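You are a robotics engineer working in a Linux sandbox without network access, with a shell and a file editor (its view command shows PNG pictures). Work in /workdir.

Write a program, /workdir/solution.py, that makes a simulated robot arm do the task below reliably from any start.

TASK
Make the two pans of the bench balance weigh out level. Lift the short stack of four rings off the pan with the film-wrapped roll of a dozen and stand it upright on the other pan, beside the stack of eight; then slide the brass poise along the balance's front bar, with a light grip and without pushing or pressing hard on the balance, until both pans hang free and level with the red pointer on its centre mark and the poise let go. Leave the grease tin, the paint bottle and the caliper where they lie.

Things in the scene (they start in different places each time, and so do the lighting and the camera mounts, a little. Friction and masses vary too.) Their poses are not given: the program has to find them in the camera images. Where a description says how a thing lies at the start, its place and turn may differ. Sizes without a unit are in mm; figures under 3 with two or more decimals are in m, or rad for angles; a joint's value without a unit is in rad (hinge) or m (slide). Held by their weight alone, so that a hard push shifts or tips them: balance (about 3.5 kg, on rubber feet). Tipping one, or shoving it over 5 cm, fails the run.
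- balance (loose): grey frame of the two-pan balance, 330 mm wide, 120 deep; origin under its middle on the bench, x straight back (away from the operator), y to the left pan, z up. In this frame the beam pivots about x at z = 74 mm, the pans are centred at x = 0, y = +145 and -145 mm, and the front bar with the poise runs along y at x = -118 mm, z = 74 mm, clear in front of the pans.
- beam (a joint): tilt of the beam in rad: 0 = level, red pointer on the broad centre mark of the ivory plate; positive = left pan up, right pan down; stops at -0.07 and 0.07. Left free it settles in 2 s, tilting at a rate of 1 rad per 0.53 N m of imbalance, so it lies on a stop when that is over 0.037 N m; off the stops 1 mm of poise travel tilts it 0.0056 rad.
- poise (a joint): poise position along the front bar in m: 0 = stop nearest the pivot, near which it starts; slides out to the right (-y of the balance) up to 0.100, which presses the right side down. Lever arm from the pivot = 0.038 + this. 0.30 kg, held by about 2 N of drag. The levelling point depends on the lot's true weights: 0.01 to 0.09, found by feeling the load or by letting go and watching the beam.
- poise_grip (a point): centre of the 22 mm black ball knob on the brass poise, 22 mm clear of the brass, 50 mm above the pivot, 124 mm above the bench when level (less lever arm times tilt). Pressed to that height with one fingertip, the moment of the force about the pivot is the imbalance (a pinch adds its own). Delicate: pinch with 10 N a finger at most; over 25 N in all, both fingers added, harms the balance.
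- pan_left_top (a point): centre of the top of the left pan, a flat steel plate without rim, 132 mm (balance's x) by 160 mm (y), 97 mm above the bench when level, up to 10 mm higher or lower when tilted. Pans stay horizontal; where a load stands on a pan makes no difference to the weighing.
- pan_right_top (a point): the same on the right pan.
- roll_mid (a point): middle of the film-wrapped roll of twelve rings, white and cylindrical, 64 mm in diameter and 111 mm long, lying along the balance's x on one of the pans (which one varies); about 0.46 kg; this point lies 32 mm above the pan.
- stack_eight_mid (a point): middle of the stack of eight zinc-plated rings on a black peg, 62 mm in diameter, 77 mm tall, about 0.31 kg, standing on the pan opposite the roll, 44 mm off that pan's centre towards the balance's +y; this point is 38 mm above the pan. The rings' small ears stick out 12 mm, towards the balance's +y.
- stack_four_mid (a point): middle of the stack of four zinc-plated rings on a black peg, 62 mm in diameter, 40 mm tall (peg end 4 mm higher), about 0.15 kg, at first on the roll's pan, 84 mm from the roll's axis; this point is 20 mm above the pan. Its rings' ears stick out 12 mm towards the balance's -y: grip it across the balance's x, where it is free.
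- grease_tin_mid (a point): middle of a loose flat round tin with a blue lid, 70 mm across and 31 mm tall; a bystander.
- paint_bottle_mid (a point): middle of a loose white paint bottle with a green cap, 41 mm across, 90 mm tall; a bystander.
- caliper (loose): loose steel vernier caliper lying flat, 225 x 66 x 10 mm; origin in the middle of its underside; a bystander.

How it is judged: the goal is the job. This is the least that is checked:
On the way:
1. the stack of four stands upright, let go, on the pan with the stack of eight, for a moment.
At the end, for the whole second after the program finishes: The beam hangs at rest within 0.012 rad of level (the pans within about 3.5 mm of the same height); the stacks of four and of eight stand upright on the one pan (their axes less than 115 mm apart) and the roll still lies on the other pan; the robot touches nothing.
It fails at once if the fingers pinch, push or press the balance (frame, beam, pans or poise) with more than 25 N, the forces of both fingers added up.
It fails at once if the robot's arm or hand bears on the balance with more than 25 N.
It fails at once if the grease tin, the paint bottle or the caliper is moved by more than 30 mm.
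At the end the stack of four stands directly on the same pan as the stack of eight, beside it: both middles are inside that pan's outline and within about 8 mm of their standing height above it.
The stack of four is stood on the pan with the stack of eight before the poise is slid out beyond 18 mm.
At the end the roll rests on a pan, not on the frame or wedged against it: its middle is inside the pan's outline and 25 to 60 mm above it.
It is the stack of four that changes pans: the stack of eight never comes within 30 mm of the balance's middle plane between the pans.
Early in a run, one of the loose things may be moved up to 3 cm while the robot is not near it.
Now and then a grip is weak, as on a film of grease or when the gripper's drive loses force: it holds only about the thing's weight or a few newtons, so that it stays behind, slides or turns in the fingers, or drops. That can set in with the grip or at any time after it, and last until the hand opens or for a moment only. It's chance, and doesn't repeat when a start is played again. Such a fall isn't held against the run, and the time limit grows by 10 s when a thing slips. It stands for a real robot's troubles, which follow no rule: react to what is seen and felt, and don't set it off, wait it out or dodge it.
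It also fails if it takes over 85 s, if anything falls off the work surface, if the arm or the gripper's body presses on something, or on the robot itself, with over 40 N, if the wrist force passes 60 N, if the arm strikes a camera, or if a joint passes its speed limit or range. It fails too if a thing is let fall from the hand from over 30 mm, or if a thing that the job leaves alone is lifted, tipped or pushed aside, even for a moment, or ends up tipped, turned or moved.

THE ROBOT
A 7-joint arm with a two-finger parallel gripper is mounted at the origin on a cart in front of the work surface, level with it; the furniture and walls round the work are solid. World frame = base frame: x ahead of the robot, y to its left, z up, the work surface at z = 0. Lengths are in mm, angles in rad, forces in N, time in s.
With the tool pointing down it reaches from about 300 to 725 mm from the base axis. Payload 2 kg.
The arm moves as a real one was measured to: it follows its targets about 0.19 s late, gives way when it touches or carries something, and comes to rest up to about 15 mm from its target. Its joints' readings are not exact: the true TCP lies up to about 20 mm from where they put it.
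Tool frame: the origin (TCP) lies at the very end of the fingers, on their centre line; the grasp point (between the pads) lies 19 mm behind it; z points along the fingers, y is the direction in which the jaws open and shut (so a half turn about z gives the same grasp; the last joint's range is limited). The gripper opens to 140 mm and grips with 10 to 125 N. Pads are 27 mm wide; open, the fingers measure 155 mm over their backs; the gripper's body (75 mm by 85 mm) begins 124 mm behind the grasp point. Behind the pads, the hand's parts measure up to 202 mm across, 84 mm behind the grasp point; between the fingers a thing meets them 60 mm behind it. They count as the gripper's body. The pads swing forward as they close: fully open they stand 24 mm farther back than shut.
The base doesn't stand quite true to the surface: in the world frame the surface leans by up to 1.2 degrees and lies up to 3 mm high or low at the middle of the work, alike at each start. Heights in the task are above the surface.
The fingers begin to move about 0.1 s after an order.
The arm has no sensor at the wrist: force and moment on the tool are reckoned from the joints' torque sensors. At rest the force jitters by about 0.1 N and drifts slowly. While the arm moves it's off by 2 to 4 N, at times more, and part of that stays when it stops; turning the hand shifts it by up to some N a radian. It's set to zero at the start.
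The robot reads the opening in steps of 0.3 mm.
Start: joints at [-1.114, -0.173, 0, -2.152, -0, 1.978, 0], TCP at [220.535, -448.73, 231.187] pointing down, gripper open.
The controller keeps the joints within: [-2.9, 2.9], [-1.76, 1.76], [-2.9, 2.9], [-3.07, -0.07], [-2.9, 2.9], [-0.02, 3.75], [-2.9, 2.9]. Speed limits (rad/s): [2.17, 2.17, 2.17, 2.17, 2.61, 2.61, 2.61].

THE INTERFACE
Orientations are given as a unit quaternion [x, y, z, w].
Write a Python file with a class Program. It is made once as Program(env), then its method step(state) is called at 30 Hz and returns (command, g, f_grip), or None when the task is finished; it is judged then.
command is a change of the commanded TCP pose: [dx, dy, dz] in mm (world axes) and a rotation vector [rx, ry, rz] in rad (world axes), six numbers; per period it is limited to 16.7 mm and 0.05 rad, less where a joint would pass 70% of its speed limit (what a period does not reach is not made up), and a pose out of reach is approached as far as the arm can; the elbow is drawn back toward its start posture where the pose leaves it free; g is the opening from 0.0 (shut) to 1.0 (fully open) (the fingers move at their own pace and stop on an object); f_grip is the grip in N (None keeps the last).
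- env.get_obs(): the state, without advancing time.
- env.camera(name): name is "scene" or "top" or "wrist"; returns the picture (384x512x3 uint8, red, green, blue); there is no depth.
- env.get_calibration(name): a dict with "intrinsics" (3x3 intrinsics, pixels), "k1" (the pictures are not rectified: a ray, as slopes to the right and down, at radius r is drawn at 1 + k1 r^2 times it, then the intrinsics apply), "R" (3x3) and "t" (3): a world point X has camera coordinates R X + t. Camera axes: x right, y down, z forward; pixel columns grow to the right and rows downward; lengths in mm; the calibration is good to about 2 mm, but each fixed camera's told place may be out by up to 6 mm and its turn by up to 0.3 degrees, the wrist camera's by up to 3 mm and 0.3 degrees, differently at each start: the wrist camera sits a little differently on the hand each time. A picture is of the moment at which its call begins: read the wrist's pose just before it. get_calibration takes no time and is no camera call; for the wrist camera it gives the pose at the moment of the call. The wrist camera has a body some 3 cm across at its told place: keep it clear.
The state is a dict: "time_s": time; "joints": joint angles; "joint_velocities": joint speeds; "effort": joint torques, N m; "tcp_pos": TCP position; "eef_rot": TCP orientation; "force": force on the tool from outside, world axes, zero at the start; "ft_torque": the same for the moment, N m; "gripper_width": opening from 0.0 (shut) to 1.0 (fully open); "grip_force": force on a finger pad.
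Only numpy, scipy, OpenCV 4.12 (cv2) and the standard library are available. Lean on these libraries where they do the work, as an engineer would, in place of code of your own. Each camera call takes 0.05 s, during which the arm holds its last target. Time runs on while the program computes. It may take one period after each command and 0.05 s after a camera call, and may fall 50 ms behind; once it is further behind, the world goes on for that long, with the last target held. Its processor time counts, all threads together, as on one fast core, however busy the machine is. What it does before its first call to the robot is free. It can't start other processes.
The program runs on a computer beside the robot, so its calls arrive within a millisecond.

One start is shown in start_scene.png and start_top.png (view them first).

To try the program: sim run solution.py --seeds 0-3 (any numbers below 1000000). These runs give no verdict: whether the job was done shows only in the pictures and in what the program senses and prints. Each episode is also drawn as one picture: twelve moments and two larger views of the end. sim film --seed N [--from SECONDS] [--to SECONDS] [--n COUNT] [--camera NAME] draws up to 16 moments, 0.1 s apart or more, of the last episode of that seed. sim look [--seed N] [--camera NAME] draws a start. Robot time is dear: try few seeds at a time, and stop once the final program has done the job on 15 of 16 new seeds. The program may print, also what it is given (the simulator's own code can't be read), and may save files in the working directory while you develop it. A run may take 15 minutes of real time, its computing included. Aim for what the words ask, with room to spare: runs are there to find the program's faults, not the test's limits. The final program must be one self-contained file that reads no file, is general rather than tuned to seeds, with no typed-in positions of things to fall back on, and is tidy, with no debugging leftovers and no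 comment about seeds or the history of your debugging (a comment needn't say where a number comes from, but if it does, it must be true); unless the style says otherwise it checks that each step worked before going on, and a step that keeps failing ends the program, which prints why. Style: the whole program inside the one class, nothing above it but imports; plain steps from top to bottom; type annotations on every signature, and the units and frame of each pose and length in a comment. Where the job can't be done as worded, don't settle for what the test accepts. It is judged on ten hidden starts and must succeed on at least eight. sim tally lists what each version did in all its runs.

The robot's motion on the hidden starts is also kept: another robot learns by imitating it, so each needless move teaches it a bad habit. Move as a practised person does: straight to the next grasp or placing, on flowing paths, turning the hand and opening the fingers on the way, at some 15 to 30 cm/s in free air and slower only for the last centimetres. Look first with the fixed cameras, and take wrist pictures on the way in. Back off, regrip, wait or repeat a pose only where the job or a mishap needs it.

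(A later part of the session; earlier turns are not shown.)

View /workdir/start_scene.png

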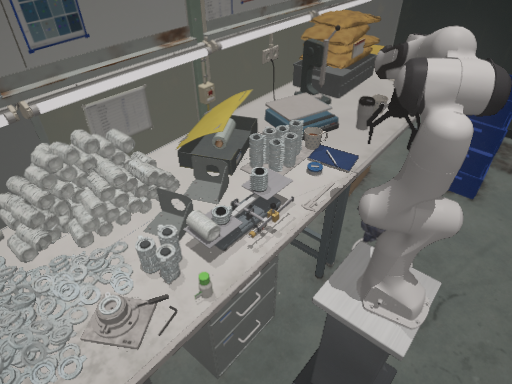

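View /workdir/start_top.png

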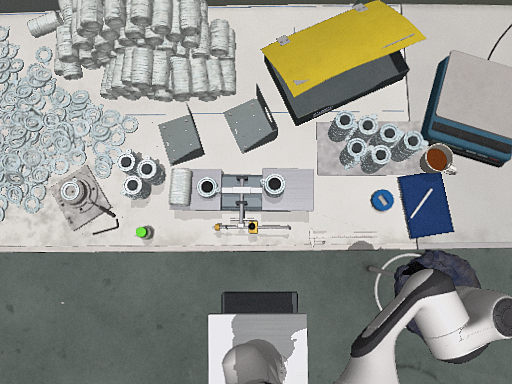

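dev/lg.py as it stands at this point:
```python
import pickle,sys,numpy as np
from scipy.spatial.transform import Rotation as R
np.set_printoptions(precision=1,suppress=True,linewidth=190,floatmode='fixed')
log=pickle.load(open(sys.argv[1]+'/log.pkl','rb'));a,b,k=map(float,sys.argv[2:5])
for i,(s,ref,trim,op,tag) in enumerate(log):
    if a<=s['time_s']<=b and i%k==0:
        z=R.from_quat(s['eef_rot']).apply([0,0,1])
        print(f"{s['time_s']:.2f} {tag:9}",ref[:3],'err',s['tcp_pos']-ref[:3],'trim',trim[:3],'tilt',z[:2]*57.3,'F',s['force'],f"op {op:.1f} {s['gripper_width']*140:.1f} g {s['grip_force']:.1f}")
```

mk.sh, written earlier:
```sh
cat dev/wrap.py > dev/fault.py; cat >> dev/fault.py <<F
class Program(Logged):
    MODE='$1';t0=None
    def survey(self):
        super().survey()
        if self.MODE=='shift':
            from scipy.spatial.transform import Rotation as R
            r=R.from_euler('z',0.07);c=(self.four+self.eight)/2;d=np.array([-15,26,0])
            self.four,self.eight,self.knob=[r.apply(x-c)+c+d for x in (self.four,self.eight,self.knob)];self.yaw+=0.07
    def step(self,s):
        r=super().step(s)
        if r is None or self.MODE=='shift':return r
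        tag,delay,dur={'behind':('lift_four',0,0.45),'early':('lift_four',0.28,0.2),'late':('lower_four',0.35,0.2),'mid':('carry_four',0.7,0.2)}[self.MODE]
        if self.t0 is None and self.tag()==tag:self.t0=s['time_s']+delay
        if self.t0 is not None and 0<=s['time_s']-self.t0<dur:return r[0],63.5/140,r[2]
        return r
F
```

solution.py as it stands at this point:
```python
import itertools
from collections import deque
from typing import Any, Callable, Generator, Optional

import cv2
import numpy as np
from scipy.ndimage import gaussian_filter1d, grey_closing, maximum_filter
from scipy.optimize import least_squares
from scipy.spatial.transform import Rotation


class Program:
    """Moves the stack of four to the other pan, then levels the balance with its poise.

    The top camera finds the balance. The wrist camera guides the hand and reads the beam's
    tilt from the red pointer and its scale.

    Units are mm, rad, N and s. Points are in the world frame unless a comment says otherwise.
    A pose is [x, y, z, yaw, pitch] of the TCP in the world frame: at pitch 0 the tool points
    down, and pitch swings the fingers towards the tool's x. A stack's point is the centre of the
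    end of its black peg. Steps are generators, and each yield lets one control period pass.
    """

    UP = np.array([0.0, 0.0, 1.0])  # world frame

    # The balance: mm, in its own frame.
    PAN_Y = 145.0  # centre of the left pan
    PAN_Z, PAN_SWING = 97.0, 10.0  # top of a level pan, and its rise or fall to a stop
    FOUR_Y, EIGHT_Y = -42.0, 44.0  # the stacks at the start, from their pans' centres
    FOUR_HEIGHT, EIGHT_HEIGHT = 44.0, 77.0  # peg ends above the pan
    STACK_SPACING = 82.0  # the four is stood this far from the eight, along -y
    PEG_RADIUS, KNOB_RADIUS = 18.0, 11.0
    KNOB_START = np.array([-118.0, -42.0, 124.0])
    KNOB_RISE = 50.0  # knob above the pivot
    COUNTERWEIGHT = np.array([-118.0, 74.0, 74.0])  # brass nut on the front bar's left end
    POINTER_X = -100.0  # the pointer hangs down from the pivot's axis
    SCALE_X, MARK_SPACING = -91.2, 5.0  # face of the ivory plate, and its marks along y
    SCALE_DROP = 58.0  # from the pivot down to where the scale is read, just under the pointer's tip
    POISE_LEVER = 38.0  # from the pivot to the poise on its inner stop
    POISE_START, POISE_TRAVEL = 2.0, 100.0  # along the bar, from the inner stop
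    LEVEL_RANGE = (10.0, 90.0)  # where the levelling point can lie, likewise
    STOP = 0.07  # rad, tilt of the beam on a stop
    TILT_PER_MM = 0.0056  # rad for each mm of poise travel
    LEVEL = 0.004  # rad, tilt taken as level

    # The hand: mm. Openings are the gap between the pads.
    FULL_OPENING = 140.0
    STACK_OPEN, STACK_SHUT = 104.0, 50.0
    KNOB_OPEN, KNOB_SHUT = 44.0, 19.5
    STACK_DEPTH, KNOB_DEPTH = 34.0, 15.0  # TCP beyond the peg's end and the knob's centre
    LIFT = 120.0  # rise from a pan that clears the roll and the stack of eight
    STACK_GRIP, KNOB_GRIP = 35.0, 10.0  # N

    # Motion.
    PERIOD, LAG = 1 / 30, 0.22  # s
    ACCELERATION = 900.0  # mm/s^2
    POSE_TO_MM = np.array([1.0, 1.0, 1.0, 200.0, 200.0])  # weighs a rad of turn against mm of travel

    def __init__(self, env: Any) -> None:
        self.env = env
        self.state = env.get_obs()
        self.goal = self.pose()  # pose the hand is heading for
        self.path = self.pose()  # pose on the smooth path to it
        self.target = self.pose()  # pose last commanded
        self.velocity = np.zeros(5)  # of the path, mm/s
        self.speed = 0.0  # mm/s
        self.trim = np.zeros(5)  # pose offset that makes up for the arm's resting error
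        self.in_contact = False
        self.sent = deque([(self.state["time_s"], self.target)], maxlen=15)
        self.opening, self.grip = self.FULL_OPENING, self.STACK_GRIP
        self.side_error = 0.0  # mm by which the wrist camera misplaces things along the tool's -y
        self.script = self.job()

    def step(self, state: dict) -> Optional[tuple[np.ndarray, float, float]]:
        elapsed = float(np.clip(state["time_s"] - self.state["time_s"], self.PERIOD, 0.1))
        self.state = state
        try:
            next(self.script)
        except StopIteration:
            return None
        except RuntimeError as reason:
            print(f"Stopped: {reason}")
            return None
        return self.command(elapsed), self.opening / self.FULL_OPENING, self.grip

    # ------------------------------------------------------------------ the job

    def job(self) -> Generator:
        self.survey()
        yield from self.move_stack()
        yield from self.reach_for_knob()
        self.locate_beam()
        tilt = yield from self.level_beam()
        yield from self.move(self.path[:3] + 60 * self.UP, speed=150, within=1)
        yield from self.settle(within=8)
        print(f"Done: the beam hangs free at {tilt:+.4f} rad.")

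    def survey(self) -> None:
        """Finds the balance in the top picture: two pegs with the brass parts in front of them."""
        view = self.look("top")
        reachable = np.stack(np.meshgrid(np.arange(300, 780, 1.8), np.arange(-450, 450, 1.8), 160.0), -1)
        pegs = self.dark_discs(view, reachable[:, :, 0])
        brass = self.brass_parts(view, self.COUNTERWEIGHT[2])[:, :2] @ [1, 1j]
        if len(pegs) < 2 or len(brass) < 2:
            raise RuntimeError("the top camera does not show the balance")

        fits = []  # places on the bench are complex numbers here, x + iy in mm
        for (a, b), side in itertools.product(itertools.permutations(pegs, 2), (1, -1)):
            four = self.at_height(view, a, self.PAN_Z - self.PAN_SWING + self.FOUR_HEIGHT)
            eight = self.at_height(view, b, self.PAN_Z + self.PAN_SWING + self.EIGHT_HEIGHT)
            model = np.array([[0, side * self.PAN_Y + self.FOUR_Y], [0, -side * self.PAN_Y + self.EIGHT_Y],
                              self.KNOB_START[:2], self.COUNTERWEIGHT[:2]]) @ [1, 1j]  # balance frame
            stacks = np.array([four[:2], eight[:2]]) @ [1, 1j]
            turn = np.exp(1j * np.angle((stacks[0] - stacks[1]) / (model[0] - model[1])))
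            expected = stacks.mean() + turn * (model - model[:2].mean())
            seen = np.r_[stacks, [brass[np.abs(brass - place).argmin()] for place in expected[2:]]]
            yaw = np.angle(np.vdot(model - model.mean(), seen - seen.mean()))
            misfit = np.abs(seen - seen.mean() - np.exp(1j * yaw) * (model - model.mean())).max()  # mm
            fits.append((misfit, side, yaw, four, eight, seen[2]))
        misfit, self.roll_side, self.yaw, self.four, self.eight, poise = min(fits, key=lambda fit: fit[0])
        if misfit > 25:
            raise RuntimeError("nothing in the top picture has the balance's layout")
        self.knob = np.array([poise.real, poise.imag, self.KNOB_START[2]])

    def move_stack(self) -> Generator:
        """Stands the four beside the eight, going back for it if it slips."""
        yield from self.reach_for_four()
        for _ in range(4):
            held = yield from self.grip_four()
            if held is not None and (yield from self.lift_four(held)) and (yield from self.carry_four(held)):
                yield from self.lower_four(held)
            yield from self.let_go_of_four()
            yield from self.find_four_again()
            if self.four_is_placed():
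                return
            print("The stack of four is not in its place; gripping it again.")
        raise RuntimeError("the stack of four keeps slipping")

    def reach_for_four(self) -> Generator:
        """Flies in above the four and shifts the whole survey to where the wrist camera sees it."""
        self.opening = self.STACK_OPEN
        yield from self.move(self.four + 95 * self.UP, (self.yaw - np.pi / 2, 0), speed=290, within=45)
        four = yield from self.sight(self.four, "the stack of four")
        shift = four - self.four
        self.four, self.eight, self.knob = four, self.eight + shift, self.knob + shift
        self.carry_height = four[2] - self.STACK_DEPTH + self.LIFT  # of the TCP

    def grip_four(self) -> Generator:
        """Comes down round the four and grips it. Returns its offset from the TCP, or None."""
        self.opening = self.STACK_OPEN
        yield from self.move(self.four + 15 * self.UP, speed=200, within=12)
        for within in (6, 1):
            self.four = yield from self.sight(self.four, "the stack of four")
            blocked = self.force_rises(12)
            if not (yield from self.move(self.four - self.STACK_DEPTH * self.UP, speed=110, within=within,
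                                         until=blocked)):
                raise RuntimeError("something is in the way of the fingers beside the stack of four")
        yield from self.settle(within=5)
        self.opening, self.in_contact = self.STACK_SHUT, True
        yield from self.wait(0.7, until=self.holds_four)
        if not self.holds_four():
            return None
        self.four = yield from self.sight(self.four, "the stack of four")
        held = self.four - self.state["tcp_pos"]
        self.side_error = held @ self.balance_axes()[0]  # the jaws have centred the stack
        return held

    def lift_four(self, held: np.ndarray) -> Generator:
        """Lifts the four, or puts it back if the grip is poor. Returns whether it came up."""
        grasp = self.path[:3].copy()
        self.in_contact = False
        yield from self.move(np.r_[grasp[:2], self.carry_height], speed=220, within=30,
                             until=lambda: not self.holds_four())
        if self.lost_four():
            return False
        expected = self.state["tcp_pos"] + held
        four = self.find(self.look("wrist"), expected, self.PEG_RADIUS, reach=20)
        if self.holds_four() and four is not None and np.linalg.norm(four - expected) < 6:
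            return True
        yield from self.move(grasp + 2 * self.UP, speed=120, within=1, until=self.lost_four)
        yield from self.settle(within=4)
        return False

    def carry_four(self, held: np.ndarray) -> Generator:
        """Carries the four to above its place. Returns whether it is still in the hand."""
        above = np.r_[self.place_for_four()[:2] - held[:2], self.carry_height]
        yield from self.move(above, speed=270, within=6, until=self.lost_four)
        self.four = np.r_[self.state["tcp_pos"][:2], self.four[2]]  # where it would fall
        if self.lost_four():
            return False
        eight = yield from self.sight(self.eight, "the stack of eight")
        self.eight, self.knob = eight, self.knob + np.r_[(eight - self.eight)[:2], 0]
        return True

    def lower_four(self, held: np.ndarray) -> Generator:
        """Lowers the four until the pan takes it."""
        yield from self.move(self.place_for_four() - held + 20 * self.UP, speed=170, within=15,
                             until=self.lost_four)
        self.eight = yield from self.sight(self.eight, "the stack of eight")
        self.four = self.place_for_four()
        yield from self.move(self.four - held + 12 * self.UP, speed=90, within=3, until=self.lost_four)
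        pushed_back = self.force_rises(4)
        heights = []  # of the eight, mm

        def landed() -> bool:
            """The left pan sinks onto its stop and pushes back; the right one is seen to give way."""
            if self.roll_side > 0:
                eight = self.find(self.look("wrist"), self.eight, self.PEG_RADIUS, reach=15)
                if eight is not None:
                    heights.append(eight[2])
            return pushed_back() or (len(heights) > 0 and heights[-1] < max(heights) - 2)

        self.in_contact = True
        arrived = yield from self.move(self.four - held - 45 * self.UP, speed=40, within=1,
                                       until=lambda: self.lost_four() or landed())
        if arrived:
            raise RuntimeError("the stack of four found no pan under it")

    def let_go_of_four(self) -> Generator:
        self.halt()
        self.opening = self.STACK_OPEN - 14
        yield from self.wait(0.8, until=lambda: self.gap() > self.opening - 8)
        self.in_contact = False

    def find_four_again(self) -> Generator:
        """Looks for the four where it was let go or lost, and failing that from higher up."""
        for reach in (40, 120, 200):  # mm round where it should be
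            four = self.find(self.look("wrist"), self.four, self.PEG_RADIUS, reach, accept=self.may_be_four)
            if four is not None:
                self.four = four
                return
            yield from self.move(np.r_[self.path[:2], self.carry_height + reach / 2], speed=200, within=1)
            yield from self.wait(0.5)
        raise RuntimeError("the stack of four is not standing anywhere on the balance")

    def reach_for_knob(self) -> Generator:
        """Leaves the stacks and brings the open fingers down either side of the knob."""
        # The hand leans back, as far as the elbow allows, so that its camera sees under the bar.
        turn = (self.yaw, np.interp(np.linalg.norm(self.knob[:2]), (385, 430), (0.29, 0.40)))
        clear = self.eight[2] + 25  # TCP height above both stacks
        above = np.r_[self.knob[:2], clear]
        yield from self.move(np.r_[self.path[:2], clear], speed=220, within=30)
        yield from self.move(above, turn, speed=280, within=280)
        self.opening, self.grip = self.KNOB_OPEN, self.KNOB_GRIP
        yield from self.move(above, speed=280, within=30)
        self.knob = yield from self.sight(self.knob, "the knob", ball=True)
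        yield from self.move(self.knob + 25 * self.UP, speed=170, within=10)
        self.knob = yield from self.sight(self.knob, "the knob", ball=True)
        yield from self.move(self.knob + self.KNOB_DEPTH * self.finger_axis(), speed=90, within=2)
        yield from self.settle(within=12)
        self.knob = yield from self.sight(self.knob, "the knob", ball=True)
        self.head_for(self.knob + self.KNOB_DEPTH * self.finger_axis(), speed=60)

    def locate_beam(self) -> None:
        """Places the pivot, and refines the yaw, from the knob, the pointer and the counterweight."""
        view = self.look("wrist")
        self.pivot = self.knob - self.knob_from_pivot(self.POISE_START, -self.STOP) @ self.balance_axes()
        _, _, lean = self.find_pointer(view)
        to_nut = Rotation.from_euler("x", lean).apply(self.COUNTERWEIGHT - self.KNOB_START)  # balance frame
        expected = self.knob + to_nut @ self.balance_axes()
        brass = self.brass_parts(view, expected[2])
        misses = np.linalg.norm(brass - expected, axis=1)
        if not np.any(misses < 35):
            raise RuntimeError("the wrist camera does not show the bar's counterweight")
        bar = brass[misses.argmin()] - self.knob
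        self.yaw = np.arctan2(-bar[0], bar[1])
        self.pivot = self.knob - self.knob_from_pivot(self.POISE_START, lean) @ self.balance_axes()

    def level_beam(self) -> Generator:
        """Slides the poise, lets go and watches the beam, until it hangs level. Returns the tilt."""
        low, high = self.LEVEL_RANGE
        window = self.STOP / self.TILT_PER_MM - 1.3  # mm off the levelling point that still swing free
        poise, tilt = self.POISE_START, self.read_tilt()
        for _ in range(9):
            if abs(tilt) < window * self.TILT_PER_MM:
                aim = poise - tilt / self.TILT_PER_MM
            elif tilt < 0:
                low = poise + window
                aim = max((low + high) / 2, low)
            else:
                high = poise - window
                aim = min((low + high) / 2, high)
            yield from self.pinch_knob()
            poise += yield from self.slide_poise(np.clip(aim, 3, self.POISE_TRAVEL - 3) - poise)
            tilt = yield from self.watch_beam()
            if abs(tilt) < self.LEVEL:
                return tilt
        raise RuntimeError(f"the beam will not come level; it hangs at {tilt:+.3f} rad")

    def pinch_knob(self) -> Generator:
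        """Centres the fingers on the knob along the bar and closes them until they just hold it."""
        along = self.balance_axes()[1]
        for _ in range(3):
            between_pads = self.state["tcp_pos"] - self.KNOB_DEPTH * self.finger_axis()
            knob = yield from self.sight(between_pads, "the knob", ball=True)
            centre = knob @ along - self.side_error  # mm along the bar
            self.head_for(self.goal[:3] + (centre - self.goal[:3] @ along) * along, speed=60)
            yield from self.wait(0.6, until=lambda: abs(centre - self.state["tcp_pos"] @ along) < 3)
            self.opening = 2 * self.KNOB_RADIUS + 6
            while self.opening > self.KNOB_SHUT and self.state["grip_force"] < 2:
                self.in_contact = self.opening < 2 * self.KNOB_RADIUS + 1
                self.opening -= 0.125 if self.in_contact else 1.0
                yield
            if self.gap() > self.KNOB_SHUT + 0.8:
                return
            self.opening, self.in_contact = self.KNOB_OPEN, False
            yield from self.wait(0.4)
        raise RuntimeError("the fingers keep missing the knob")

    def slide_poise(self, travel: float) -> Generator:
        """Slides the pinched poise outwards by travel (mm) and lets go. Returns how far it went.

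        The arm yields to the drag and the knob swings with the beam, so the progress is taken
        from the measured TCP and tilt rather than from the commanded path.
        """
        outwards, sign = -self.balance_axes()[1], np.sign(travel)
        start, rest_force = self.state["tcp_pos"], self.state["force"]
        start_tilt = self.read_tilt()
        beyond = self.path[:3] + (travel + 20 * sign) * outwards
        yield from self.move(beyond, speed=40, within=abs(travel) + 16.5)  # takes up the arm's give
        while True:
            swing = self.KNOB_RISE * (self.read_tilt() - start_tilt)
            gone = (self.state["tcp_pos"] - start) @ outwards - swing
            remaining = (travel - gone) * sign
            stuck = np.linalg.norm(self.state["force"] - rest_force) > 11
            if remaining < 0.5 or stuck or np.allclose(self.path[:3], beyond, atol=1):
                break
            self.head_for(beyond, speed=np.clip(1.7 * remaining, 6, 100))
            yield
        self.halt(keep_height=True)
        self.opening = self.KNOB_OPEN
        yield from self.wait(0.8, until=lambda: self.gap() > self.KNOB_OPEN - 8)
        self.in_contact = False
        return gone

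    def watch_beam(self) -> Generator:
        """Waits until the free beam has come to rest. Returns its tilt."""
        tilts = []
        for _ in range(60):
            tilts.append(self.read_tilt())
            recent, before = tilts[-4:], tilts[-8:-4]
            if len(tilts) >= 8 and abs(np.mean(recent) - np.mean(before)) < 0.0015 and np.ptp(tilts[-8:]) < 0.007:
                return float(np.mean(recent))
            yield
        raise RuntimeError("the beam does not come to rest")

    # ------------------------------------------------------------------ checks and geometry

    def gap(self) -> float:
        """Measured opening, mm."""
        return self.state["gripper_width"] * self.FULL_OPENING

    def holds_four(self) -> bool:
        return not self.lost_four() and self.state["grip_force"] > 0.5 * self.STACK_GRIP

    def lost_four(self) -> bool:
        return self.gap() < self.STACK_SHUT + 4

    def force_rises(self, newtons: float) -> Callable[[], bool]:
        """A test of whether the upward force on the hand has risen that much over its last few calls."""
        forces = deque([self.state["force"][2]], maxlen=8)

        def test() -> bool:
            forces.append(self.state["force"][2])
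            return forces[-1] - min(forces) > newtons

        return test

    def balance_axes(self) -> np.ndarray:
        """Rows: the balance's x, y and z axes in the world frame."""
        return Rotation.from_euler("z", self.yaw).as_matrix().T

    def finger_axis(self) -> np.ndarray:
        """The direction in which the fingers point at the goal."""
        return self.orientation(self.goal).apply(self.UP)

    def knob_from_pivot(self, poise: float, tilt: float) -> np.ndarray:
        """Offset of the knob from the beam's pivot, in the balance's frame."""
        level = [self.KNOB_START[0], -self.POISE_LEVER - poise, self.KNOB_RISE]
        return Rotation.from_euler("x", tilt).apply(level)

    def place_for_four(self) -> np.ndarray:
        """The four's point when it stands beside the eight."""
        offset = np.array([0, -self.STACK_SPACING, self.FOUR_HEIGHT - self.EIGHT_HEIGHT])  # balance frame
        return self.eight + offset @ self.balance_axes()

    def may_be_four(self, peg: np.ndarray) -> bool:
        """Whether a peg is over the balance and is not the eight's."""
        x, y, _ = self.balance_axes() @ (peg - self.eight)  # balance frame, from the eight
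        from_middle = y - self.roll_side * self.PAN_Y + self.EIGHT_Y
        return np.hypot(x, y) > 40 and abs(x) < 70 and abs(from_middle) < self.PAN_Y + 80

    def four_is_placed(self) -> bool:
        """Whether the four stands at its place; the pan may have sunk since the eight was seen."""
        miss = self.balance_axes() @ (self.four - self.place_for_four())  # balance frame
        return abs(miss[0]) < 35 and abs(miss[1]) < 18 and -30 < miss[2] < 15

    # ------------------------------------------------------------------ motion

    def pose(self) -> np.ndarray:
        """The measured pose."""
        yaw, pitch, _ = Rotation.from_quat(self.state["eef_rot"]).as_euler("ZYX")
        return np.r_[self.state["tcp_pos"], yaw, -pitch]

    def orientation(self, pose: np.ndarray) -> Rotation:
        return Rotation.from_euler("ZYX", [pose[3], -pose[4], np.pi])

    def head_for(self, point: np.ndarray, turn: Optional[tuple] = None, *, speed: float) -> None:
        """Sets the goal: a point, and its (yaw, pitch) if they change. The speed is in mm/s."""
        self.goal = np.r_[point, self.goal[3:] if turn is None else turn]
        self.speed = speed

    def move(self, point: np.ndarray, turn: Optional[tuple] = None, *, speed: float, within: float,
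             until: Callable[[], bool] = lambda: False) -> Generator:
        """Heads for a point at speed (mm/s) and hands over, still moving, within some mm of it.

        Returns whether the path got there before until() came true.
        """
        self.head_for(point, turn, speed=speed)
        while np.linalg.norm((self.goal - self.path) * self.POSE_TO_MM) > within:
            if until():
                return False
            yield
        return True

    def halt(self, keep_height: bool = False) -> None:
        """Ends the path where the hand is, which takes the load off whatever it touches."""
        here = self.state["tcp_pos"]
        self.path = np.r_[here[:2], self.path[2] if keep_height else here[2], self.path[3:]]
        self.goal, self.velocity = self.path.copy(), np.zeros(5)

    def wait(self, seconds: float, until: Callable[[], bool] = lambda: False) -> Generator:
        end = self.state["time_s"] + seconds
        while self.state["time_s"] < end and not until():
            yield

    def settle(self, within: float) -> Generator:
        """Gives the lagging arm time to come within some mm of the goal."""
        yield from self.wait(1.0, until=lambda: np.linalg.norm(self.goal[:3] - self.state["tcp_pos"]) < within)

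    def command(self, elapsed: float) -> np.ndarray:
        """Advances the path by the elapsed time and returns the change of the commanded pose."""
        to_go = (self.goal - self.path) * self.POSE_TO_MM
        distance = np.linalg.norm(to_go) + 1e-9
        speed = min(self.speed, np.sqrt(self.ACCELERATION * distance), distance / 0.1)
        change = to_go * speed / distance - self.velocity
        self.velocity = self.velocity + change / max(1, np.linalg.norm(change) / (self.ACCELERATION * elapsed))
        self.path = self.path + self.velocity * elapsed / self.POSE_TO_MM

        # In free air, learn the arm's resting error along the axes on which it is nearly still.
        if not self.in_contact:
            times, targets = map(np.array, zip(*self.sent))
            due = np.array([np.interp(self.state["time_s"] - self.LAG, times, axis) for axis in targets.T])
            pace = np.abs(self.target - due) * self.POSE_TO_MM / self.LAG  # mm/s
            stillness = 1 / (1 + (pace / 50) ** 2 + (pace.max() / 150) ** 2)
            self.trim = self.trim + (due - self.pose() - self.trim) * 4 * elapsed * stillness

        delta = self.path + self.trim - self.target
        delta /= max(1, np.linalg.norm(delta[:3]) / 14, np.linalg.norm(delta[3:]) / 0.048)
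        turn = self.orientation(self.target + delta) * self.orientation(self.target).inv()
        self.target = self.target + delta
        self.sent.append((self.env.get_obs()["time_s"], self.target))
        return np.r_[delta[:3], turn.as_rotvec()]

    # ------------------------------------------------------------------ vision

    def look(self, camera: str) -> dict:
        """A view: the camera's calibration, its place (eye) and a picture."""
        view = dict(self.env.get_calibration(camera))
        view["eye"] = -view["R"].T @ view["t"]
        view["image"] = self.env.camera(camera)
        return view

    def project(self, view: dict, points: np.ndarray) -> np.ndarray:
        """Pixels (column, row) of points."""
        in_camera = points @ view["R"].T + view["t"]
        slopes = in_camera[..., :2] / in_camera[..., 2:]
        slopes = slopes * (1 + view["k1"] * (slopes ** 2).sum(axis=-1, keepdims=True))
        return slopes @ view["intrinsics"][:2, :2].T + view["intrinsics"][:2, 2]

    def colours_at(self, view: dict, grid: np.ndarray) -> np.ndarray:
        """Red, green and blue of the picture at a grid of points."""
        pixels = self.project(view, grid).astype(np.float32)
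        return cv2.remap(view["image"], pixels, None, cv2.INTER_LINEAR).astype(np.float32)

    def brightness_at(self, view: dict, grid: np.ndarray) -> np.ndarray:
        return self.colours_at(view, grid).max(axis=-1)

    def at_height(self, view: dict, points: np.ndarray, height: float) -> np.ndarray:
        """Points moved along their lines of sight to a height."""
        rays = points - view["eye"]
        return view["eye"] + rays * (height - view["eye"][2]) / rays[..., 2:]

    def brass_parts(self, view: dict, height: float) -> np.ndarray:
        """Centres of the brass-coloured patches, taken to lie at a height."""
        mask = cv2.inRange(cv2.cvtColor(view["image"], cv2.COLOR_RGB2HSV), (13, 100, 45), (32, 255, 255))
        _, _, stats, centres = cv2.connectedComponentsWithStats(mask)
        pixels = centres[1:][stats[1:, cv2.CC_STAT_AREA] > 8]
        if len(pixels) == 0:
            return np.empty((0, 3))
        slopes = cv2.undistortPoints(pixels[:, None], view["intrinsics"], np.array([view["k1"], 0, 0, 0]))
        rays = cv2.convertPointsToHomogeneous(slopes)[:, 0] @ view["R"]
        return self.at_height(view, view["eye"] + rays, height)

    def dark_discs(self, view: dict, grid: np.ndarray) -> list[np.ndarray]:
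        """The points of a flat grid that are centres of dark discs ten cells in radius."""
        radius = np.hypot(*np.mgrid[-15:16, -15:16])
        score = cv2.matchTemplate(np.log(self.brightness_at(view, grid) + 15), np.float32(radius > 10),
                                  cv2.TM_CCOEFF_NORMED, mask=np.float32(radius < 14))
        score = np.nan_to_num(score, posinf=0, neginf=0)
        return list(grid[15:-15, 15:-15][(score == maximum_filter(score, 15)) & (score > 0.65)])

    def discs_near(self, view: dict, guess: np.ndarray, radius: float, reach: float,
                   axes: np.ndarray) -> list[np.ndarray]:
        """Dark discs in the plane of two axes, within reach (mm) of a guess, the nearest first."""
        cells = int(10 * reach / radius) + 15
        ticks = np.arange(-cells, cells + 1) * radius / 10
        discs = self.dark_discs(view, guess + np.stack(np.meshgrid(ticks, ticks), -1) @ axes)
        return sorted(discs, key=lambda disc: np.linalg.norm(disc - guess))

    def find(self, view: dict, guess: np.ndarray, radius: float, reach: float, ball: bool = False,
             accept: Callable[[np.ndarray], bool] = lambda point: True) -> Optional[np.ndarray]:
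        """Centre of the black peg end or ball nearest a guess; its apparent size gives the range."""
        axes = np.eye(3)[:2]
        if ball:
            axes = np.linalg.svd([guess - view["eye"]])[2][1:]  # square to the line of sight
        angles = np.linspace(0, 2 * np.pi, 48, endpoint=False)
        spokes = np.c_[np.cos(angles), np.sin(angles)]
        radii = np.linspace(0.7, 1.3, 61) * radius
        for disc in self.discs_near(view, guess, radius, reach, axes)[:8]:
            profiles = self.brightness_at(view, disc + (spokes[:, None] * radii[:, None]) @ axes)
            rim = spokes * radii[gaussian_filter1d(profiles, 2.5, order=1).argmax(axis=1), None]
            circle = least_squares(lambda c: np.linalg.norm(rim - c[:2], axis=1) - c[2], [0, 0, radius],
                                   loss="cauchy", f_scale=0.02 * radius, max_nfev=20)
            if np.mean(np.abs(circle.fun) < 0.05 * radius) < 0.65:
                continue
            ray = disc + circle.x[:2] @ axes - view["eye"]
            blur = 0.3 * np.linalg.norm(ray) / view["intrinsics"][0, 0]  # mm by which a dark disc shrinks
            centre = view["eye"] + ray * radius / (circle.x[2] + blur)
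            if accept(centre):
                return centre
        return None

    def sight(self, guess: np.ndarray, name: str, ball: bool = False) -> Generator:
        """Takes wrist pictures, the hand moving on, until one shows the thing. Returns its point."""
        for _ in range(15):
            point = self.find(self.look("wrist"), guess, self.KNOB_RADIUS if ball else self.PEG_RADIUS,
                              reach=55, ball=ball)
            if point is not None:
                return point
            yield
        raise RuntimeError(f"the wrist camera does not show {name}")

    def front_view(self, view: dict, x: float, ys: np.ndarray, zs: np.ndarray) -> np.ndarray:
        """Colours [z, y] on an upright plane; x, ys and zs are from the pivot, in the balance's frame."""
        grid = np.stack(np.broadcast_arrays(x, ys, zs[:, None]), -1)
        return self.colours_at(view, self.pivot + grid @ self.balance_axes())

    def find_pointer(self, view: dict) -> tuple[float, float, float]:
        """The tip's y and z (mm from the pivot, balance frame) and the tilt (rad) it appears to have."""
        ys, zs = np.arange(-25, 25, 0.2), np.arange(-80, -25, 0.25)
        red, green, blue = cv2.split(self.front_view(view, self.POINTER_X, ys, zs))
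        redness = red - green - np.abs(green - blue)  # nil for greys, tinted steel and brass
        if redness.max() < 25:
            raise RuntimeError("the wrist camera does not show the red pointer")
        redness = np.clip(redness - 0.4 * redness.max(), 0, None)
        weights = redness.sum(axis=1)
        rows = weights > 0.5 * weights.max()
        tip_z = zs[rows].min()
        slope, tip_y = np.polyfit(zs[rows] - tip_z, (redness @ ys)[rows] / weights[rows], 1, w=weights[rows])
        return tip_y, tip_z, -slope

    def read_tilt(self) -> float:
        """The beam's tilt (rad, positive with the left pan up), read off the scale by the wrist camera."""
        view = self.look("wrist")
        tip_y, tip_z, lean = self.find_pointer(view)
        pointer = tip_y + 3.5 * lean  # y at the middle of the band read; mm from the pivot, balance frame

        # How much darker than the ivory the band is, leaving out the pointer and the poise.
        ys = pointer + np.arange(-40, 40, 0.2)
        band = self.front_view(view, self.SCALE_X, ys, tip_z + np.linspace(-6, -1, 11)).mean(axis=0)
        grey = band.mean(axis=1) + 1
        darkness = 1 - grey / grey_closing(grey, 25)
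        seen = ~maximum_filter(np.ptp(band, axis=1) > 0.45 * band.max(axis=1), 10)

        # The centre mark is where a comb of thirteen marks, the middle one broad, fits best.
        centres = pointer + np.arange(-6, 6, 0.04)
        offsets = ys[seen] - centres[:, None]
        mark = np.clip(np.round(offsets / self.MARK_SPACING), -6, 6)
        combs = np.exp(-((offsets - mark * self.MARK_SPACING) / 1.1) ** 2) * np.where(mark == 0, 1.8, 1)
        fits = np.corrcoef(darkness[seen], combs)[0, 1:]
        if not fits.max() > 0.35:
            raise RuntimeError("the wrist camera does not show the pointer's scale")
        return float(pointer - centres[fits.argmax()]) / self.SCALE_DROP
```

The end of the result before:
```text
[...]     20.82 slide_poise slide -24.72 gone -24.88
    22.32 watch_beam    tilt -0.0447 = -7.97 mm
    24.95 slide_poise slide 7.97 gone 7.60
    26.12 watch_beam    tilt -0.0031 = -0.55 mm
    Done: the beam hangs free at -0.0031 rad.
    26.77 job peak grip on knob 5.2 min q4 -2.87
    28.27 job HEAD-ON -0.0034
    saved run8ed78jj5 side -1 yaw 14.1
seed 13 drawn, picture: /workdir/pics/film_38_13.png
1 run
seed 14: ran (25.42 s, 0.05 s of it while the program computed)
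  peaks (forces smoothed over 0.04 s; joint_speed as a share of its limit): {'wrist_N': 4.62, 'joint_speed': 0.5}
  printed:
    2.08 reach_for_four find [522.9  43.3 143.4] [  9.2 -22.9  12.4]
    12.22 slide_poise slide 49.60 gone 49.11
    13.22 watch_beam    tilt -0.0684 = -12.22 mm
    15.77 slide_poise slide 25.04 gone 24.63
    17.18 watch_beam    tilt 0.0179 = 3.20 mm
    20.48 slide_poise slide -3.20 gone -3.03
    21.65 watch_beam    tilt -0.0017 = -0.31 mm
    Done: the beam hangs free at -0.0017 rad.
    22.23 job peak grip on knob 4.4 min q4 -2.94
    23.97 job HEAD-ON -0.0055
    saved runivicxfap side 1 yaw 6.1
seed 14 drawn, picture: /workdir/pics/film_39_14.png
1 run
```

```bash
cd /workdir; python3 dev/lg.py data/run8ed78jj5 3.1 6.6 2;  python3 dev/lg.py data/runivicxfap 5.6 7.6 2
```

```text
3.13 grip_four [ 601.9 -167.8  113.3] err [ 1.5 -0.0 -0.7] trim [ 6.4 -3.1  0.6] tilt [-0.7 -0.0] F [2.4 1.6 1.6] op 50.0 73.2 g 0.0
3.20 lift_four [ 601.9 -167.8  114.3] err [ 1.7 -0.7 -1.7] trim [ 6.2 -3.1  0.7] tilt [-0.6 -0.2] F [2.5 1.4 1.0] op 50.0 59.7 g 36.6
3.32 lift_four [ 601.9 -167.8  127.5] err [  2.0  -1.1 -14.7] trim [ 5.4 -2.6  0.9] tilt [-0.6 -0.3] F [1.4 2.0 3.8] op 50.0 59.7 g 37.0
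3.38 lift_four [ 601.9 -167.8  137.5] err [  2.1  -1.2 -24.7] trim [ 5.2 -2.5  0.9] tilt [-0.6 -0.4] F [2.2 1.9 0.5] op 50.0 63.0 g 0.0
3.50 lift_four [ 601.9 -167.8  143.5] err [  3.7  -2.6 -27.3] trim [ 4.5 -2.0  1.0] tilt [-0.3 -0.6] F [ 0.9  1.3 -0.2] op 50.0 63.6 g 0.2
3.57 lift_four [ 601.9 -167.8  142.5] err [  5.5  -3.9 -21.8] trim [ 3.6 -1.4  2.0] tilt [ 0.0 -0.9] F [ 1.7  0.6 -0.3] op 50.0 63.6 g 0.1
3.63 lift_four [ 601.9 -167.8  137.5] err [  6.3  -5.0 -11.0] trim [ 2.5 -0.5  3.6] tilt [ 0.2 -1.1] F [2.2 0.9 0.0] op 50.0 63.6 g 0.1
3.70 lift_four [ 601.9 -167.8  129.5] err [ 6.5 -5.9  2.5] trim [1.6 0.4 5.3] tilt [ 0.4 -1.3] F [2.4 0.6 0.6] op 50.0 63.6 g 0.0
3.77 lift_four [ 601.9 -167.8  122.5] err [ 6.6 -6.1 13.4] trim [0.7 1.3 5.8] tilt [ 0.6 -1.4] F [1.4 1.2 1.1] op 50.0 63.6 g 0.0
3.83 lift_four [ 601.9 -167.8  118.5] err [ 6.8 -5.7 18.6] trim [-0.2  2.0  5.9] tilt [ 0.6 -1.3] F [1.9 0.9 1.0] op 50.0 51.0 g 0.0
3.90 lift_four [ 601.9 -167.8  116.7] err [ 5.2 -4.8 18.5] trim [-0.9  2.6  5.5] tilt [ 0.4 -1.2] F [1.3 1.3 2.6] op 50.0 50.1 g 2.1
3.97 lift_four [ 601.9 -167.8  115.9] err [ 4.4 -4.3 18.3] trim [-1.4  3.2  4.4] tilt [ 0.3 -1.1] F [3.3 0.5 7.5] op 50.0 50.1 g 3.4
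4.03 lift_four [ 601.9 -167.8  115.5] err [ 4.4 -4.3 18.6] trim [-2.0  3.8  2.2] tilt [ 0.4 -1.0] F [3.1 0.4 8.1] op 50.0 50.1 g 3.7
4.10 lift_four [ 601.9 -167.8  115.4] err [ 4.4 -4.2 18.6] trim [-2.7  4.5 -0.2] tilt [ 0.4 -0.9] F [3.0 0.3 8.7] op 50.0 50.1 g 4.0
4.17 lift_four [ 601.9 -167.8  115.3] err [ 4.4 -4.3 18.6] trim [-3.4  5.1 -2.4] tilt [ 0.4 -0.8] F [2.8 0.3 9.1] op 50.0 50.1 g 4.2
4.23 lift_four [ 601.9 -167.8  115.3] err [ 4.4 -4.3 18.4] trim [-4.0  5.7 -4.6] tilt [ 0.4 -0.7] F [ 2.5  0.2 10.7] op 50.0 50.1 g 4.9
4.30 lift_four [ 601.9 -167.8  115.3] err [ 4.4 -4.3 18.2] trim [-4.7  6.3 -6.9] tilt [ 0.5 -0.6] F [ 2.2  0.1 12.5] op 50.0 50.1 g 5.8
4.37 lift_four [ 601.9 -167.8  115.3] err [ 4.4 -4.2 17.9] trim [-5.3  7.0 -9.2] tilt [ 0.5 -0.5] F [ 1.7  0.1 14.1] op 50.0 50.1 g 6.5
4.43 lift_four [ 601.9 -167.8  115.3] err [ 4.4 -4.2 17.7] trim [ -6.0   7.6 -11.4] tilt [ 0.5 -0.5] F [ 1.8 -0.1 15.5] op 50.0 50.1 g 7.2
4.50 lift_four [ 601.9 -167.8  115.3] err [ 4.3 -4.2 17.6] trim [ -6.6   8.2 -13.6] tilt [ 0.6 -0.4] F [ 1.5 -0.1 16.7] op 50.0 50.1 g 7.7
4.57 lift_four [ 601.9 -167.8  115.3] err [ 4.3 -4.1 17.4] trim [ -7.2   8.8 -15.8] tilt [ 0.6 -0.4] F [ 1.6  0.0 17.7] op 50.0 50.1 g 8.2
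4.63 lift_four [ 601.9 -167.8  115.3] err [ 4.3 -4.1 17.3] trim [ -7.8   9.4 -18.0] tilt [ 0.7 -0.4] F [ 1.5  0.0 18.6] op 50.0 50.1 g 8.7
4.70 lift_four [ 601.9 -167.8  115.3] err [ 4.2 -4.1 17.1] trim [ -8.5  10.0 -20.2] tilt [ 0.8 -0.4] F [ 1.4 -0.1 19.5] op 50.0 50.1 g 9.2
4.77 lift_four [ 601.9 -167.8  115.3] err [ 4.2 -4.0 17.0] trim [ -9.1  10.6 -22.3] tilt [ 0.9 -0.4] F [ 1.5 -0.3 20.5] op 50.0 50.1 g 9.7
4.83 let_go_of_four [ 606.0 -171.8  132.1] err [0.0 0.0 0.0] trim [ -9.7  11.2 -24.5] tilt [ 0.9 -0.4] F [ 1.7 -0.3 21.5] op 90.0 50.1 g 10.3
4.90 let_go_of_four [ 606.0 -171.8  132.1] err [-0.1  0.1 -0.1] trim [-10.2  11.7 -26.1] tilt [ 1.0 -0.4] F [ 1.9 -0.3 22.6] op 90.0 50.1 g 10.8
4.97 let_go_of_four [ 606.0 -171.8  132.1] err [0.3 0.5 0.3] trim [-10.8  12.2 -27.5] tilt [ 1.1 -0.3] F [ 5.3  0.7 13.4] op 90.0 55.8 g 5.4
5.03 let_go_of_four [ 606.0 -171.8  132.1] err [-0.7  1.9 -1.4] trim [-11.2  12.3 -28.6] tilt [ 1.0 -0.1] F [3.2 0.1 8.3] op 90.0 72.3 g 2.8
5.10 grip_four [ 605.5 -171.9  133.0] err [-4.2  3.7 -7.7] trim [-10.0  11.3 -26.7] tilt [0.4 0.2] F [2.6 0.3 4.4] op 104.0 88.2 g 0.8
5.22 grip_four [ 598.9 -173.5  144.4] err [ -6.1   8.2 -31.5] trim [ -5.6   9.4 -21.2] tilt [-0.8  0.8] F [1.1 0.8 0.1] op 104.0 90.0 g 0.0
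5.28 grip_four [ 594.8 -174.5  151.5] err [ -4.6  10.2 -43.8] trim [ -3.9   8.7 -20.4] tilt [-1.3  1.0] F [ 0.2  1.9 -0.5] op 104.0 96.0 g 0.0
5.40 grip_four [ 591.7 -176.1  154.3] err [ -0.9   9.5 -44.9] trim [ -1.5   7.2 -17.3] tilt [-1.2  0.9] F [ 0.9  1.7 -0.2] op 104.0 104.1 g 0.0
5.47 grip_four [ 591.7 -176.9  151.8] err [  0.8   7.9 -37.5] trim [ -1.1   6.6 -14.1] tilt [-0.7  0.7] F [ 1.2  1.4 -0.2] op 104.0 104.1 g 0.0
5.53 grip_four [ 593.5 -177.4  145.7] err [ -0.3   6.2 -25.8] trim [-1.4  6.2 -9.0] tilt [-0.4  0.5] F [ 1.8  1.5 -0.0] op 104.0 104.1 g 0.0
5.60 grip_four [ 595.7 -177.8  138.7] err [ -2.3   4.6 -13.3] trim [-1.8  6.1 -4.6] tilt [-0.2  0.3] F [1.5 0.7 0.7] op 104.0 104.1 g 0.0
5.67 grip_four [ 597.9 -178.3  131.7] err [-4.4  3.3 -2.1] trim [-2.1  5.8 -1.7] tilt [0.0 0.2] F [1.3 1.0 0.8] op 104.0 104.1 g 0.0
5.73 grip_four [ 600.2 -178.7  124.8] err [-6.2  2.7  6.8] trim [-2.2  5.6 -0.5] tilt [0.2 0.1] F [1.7 1.4 1.1] op 104.0 104.1 g 0.0
5.80 grip_four [ 601.8 -179.0  119.7] err [-7.9  2.7 11.7] trim [-2.0  5.5 -0.0] tilt [0.1 0.0] F [2.4 1.3 0.9] op 104.0 104.1 g 0.0
5.92 grip_four [ 604.3 -183.1  115.9] err [-11.6   7.1  11.8] trim [-0.2  4.7  0.1] tilt [-0.2  0.1] F [1.4 1.8 1.3] op 104.0 104.1 g 0.0
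5.98 grip_four [ 604.6 -183.6  115.6] err [-12.9   8.2   8.6] trim [ 1.0  4.2 -0.3] tilt [-0.5  0.2] F [0.7 2.4 1.3] op 104.0 104.1 g 0.0
6.05 grip_four [ 604.7 -183.6  115.5] err [-13.5   8.2   5.0] trim [ 2.5  3.7 -0.6] tilt [-0.8  0.3] F [1.5 2.0 1.4] op 104.0 104.1 g 0.0
6.12 grip_four [ 604.7 -183.6  115.5] err [-12.8   7.0   2.1] trim [ 3.9  3.1 -0.6] tilt [-1.0  0.3] F [0.8 2.5 1.1] op 104.0 104.1 g 0.0
6.18 grip_four [ 604.7 -183.7  115.5] err [-11.4   5.4  -0.1] trim [ 5.6  2.1 -0.5] tilt [-1.1  0.4] F [0.7 2.7 1.2] op 104.0 104.1 g 0.0
6.25 grip_four [ 604.7 -183.7  115.5] err [-9.7  4.0 -1.4] trim [ 6.9  1.6 -0.2] tilt [-1.1  0.3] F [0.4 2.6 1.7] op 104.0 104.1 g 0.0
6.32 grip_four [ 604.7 -183.7  115.5] err [-7.6  2.8 -2.0] trim [7.9 1.3 0.2] tilt [-1.0  0.3] F [0.7 2.5 1.6] op 104.0 104.1 g 0.0
6.38 grip_four [ 604.7 -183.7  115.5] err [-5.5  2.0 -2.0] trim [8.5 1.1 0.5] tilt [-0.9  0.3] F [0.8 2.1 1.5] op 104.0 104.1 g 0.0
6.45 grip_four [ 604.7 -183.7  115.5] err [-3.4  1.5 -1.6] trim [8.7 1.0 0.6] tilt [-0.8  0.2] F [1.2 2.2 1.8] op 50.0 104.1 g 0.0
6.52 grip_four [ 604.7 -183.7  115.5] err [-1.7  1.3 -1.1] trim [8.7 1.0 0.6] tilt [-0.7  0.2] F [1.4 2.1 1.1] op 50.0 104.1 g 0.0
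6.58 grip_four [ 604.7 -183.7  115.5] err [-0.4  1.3 -0.6] trim [8.7 1.0 0.6] tilt [-0.6  0.1] F [1.4 2.0 1.0] op 50.0 98.1 g 0.0
5.68 lower_four [ 552.4 -243.0  220.3] err [-4.5 14.6  7.1] trim [4.5 3.3 5.6] tilt [ 0.2 -0.1] F [-0.1 -0.1 -3.1] op 50.0 60.0 g 35.5
5.75 lower_four [ 552.1 -243.8  211.1] err [-2.8  9.0 16.0] trim [4.9 3.3 5.8] tilt [ 0.1 -0.1] F [ 0.7 -0.4 -2.5] op 50.0 60.0 g 35.5
5.82 lower_four [ 551.6 -243.4  199.8] err [-0.9  4.7 26.1] trim [5.0 3.2 5.9] tilt [ 0.1 -0.1] F [ 0.4 -0.2 -1.2] op 50.0 60.0 g 35.5
5.88 lower_four [ 551.1 -243.1  188.5] err [-0.7  2.7 33.6] trim [5.1 3.1 6.0] tilt [-0.2  0.0] F [ 0.6 -0.4 -0.5] op 50.0 60.0 g 35.5
5.95 lower_four [ 550.7 -242.7  177.2] err [-1.3  2.4 38.7] trim [5.4 2.7 5.9] tilt [-0.7  0.2] F [ 0.7 -0.5 -0.3] op 50.0 60.0 g 35.6
6.02 lower_four [ 550.2 -242.4  167.6] err [-0.9  2.1 40.1] trim [5.7 2.4 5.8] tilt [-1.1  0.4] F [ 0.3 -0.9  0.6] op 50.0 60.0 g 35.6
6.08 lower_four [ 550.0 -242.2  160.5] err [-0.2  1.6 36.9] trim [5.9 2.1 5.7] tilt [-1.2  0.4] F [0.5 0.5 1.3] op 50.0 63.0 g 0.0
6.20 lower_four [ 549.7 -242.1  150.0] err [ 0.8  1.1 28.8] trim [5.8 1.7 5.0] tilt [-1.4  0.5] F [ 0.5  0.9 -1.0] op 50.0 63.6 g 0.0
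6.27 lower_four [ 549.6 -242.0  144.9] err [ 0.8  1.1 25.5] trim [5.7 1.6 4.7] tilt [-1.5  0.5] F [-0.5  1.6  0.2] op 50.0 63.6 g 0.0
6.33 let_go_of_four [ 550.7 -241.1  163.0] err [0.0 0.0 0.0] trim [5.7 1.5 4.6] tilt [-1.4  0.5] F [-0.5  0.4  0.4] op 90.0 51.0 g 0.0
6.40 let_go_of_four [ 550.7 -241.1  163.0] err [ 0.0 -0.0 -6.7] trim [5.7 1.5 4.6] tilt [-1.4  0.5] F [-2.1  1.1 12.7] op 90.0 50.1 g 10.3
6.47 let_go_of_four [ 550.7 -241.1  163.0] err [ 0.7 -0.3 -8.6] trim [5.7 1.5 4.6] tilt [-1.2  0.4] F [-1.5  0.7 -2.2] op 90.0 55.8 g 0.0
6.53 let_go_of_four [ 550.7 -241.1  163.0] err [ 1.3 -0.6 -7.4] trim [5.7 1.5 4.6] tilt [-1.1  0.4] F [-0.6  0.6 -0.7] op 90.0 72.3 g 0.0
6.60 reach_for_knob [ 550.7 -241.1  164.0] err [ 2.4 -1.1 -6.4] trim [5.4 1.6 5.3] tilt [-0.9  0.3] F [-0.8  0.5 -0.9] op 90.0 88.2 g 0.0
6.72 reach_for_knob [ 550.7 -241.1  177.3] err [  3.5  -1.6 -16.8] trim [4.1 2.2 6.2] tilt [-0.7  0.2] F [-0.8  1.2 -0.8] op 90.0 90.0 g 0.0
6.78 reach_for_knob [ 550.7 -241.1  188.9] err [  3.9  -1.7 -27.3] trim [3.7 2.4 6.2] tilt [-0.6  0.1] F [-0.8  1.7 -2.2] op 90.0 90.0 g 0.0
6.85 reach_for_knob [ 550.4 -240.8  199.7] err [  5.1  -2.4 -35.1] trim [3.3 2.5 6.1] tilt [-0.4  0.0] F [-0.9  0.9 -3.0] op 90.0 90.0 g 0.0
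6.92 reach_for_knob [ 548.8 -239.4  208.5] err [  7.2  -4.0 -37.8] trim [2.8 2.8 6.2] tilt [-0.3 -0.0] F [-0.9  0.0 -2.8] op 90.0 90.0 g 0.0
6.98 reach_for_knob [ 546.0 -236.8  215.3] err [ 10.2  -6.6 -35.4] trim [2.2 3.0 6.3] tilt [-0.2 -0.0] F [-0.8 -0.5 -1.6] op 90.0 90.0 g 0.0
7.05 reach_for_knob [ 541.9 -233.1  220.1] err [ 14.3  -9.9 -29.1] trim [1.6 3.2 6.6] tilt [ 0.0 -0.1] F [-0.3 -0.3 -2.4] op 90.0 90.0 g 0.0
7.12 reach_for_knob [ 536.6 -228.2  222.7] err [ 19.2 -13.2 -20.7] trim [1.1 3.4 6.8] tilt [ 0.3 -0.2] F [-0.8 -0.9 -1.3] op 90.0 90.0 g 0.0
7.18 reach_for_knob [ 530.1 -222.3  223.0] err [ 24.6 -16.5 -11.1] trim [0.6 3.4 7.0] tilt [ 0.6 -0.4] F [ 0.0 -1.1 -0.4] op 90.0 90.0 g 0.0
7.25 reach_for_knob [ 523.3 -216.1  222.9] err [ 30.0 -19.7  -2.7] trim [0.2 3.5 6.9] tilt [ 0.9 -0.8] F [ 0.8 -1.2 -0.0] op 90.0 90.0 g 0.0
7.32 reach_for_knob [ 516.6 -210.0  222.7] err [ 32.8 -21.2   2.9] trim [-0.3  3.6  6.5] tilt [ 1.0 -1.4] F [ 1.7 -0.7  0.4] op 90.0 90.0 g 0.0
7.38 reach_for_knob [ 509.8 -203.8  222.6] err [ 32.7 -21.0   5.6] trim [-0.7  3.6  6.1] tilt [ 0.9 -2.0] F [ 0.5 -0.0 -0.1] op 44.0 90.0 g 0.0
7.45 reach_for_knob [ 503.1 -197.6  222.4] err [ 32.9 -20.2   6.6] trim [-1.1  3.6  5.6] tilt [ 1.1 -2.7] F [ 0.8 -0.5 -0.7] op 44.0 90.0 g 0.0
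7.52 reach_for_knob [ 496.3 -191.4  222.3] err [ 33.4 -19.4   6.5] trim [-1.5  3.6  5.2] tilt [ 1.7 -3.4] F [ 0.7  0.3 -1.3] op 44.0 75.9 g 0.0
7.58 reach_for_knob [ 489.5 -185.3  222.1] err [ 33.6 -18.7   5.9] trim [-1.9  3.5  4.8] tilt [ 2.5 -4.1] F [ 0.9  0.5 -0.9] op 44.0 59.4 g 0.0
```

```bash
cd /workdir; python3 - <<'E'
s=open('solution.py').read()
def rep(a,b):
    global s
    assert s.count(a)==1,a
    s=s.replace(a,b)
rep("""        yield from self.move(grasp + 2 * self.UP, speed=120, within=1, until=self.lost_four)
        yield from self.settle(within=4)
""","""        self.in_contact = True
        yield from self.move(grasp + 2 * self.UP, speed=90, within=1, until=self.lost_four)
        yield from self.wait(self.LAG, until=self.lost_four)
""")
rep("""            self.trim = self.trim + (due - self.pose() - self.trim) * 4 * elapsed * stillness
""","""            self.trim = self.trim + (due - self.pose() - self.trim) * 4 * elapsed * stillness
            self.trim = np.clip(self.trim * self.POSE_TO_MM, -16, 16) / self.POSE_TO_MM
""")
open('solution.py','w').write(s)
E
sh dev/mk.sh behind; sim run dev/fault.py --seeds 15; sh dev/mk.sh early; sim run dev/fault.py --seeds 16;  sh dev/mk.sh mid; sim run dev/fault.py --seeds 17;  sim run dev/fault.py --seeds 24
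```

```text
seed 15: ran (24.82 s)
  peaks (forces smoothed over 0.04 s; joint_speed as a share of its limit): {'wrist_N': 5.92, 'joint_speed': 0.43}
  printed:
    2.02 reach_for_four find None None
    2.10 reach_for_four find None None
    2.18 reach_for_four find [549.5  -1.3 138.1] [  8.2 -18.    7.1]
    The stack of four is not in its place; gripping it again.
    15.55 slide_poise slide 49.60 gone 49.39
    16.97 watch_beam    tilt 0.0221 = 3.94 mm
    19.83 slide_poise slide -3.94 gone -3.50
    21.17 watch_beam    tilt 0.0010 = 0.18 mm
    Done: the beam hangs free at +0.0010 rad.
    21.85 job peak grip on knob 4.5 min q4 -2.96
    23.42 job HEAD-ON 0.0005
    saved run6dfl1gy4 side 1 yaw -8.7
seed 15 drawn, picture: /workdir/pics/film_40_15.png
1 run
seed 16: ran (22.57 s)
  peaks (forces smoothed over 0.04 s; joint_speed as a share of its limit): {'wrist_N': 5.24, 'joint_speed': 0.62}
  printed:
    1.65 reach_for_four find [ 617.  -217.2  154.1] [  2.2 -14.5  23.1]
    The stack of four is not in its place; gripping it again.
    7.15 carry_four find None None
    7.23 carry_four find [563.2 148.1 193.9] [ 13.8   3.6 -13.2]
    9.23 find_four_again find [575.8  72.3 144. ] [ -0.9   2.  -15.4]
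    14.78 slide_poise slide 49.60 gone 49.51
    15.87 watch_beam    tilt -0.0303 = -5.42 mm
    17.80 slide_poise slide 5.42 gone 5.04
    18.88 watch_beam    tilt -0.0005 = -0.09 mm
    Done: the beam hangs free at -0.0005 rad.
    19.53 job peak grip on knob 4.4 min q4 -2.76
    21.17 job HEAD-ON -0.0028
    saved run98h1nhp4 side -1 yaw 8.7
seed 16 drawn, picture: /workdir/pics/film_41_16.png
1 run
seed 17: ran (9.72 s)
  peaks (forces smoothed over 0.04 s; joint_speed as a share of its limit): {'wrist_N': 4.89, 'joint_speed': 0.32}
  printed:
    2.12 reach_for_four find [535.8  55.8 141.4] [ 13.4 -17.4  10.4]
    5.53 find_four_again find None None
    6.35 find_four_again find None None
    7.33 find_four_again find None None
    Stopped: the stack of four is not standing anywhere on the balance
    saved rungfbwtgmq side 1 yaw 2.6
seed 17 drawn, picture: /workdir/pics/film_42_17.png
1 run
seed 24: ran (29.42 s, 0.08 s of it while the program computed)
  peaks (forces smoothed over 0.04 s; joint_speed as a share of its limit): {'wrist_N': 6.19, 'joint_speed': 0.6}
  printed:
    1.68 reach_for_four find [ 590.8 -166.2  149.7] [  4.  -22.3  18.7]
    5.13 find_four_again find [577.2   3.6 144.2] [ 26.4 -32.1   0.4]
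    The stack of four is not in its place; gripping it again.
    8.08 carry_four find None None
    8.17 carry_four find [521.1 199.6 189.8] [ 11.9   6.3 -12.9]
    10.17 find_four_again find [537.1 127.8 139.5] [ -0.9   5.7 -16.2]
    16.38 slide_poise slide 49.60 gone 49.41
    17.63 watch_beam    tilt 0.0105 = 1.88 mm
    20.50 slide_poise slide -1.88 gone -1.48
    21.58 watch_beam    tilt 0.0078 = 1.39 mm
    24.43 slide_poise slide -1.39 gone -1.21
    25.68 watch_beam    tilt 0.0019 = 0.34 mm
    Done: the beam hangs free at +0.0019 rad.
    26.33 job peak grip on knob 4.6 min q4 -2.86
    27.93 job HEAD-ON -0.0012
    saved runwh__zomi side -1 yaw 12.4
seed 24 drawn, picture: /workdir/pics/film_43_24.png
1 run
```

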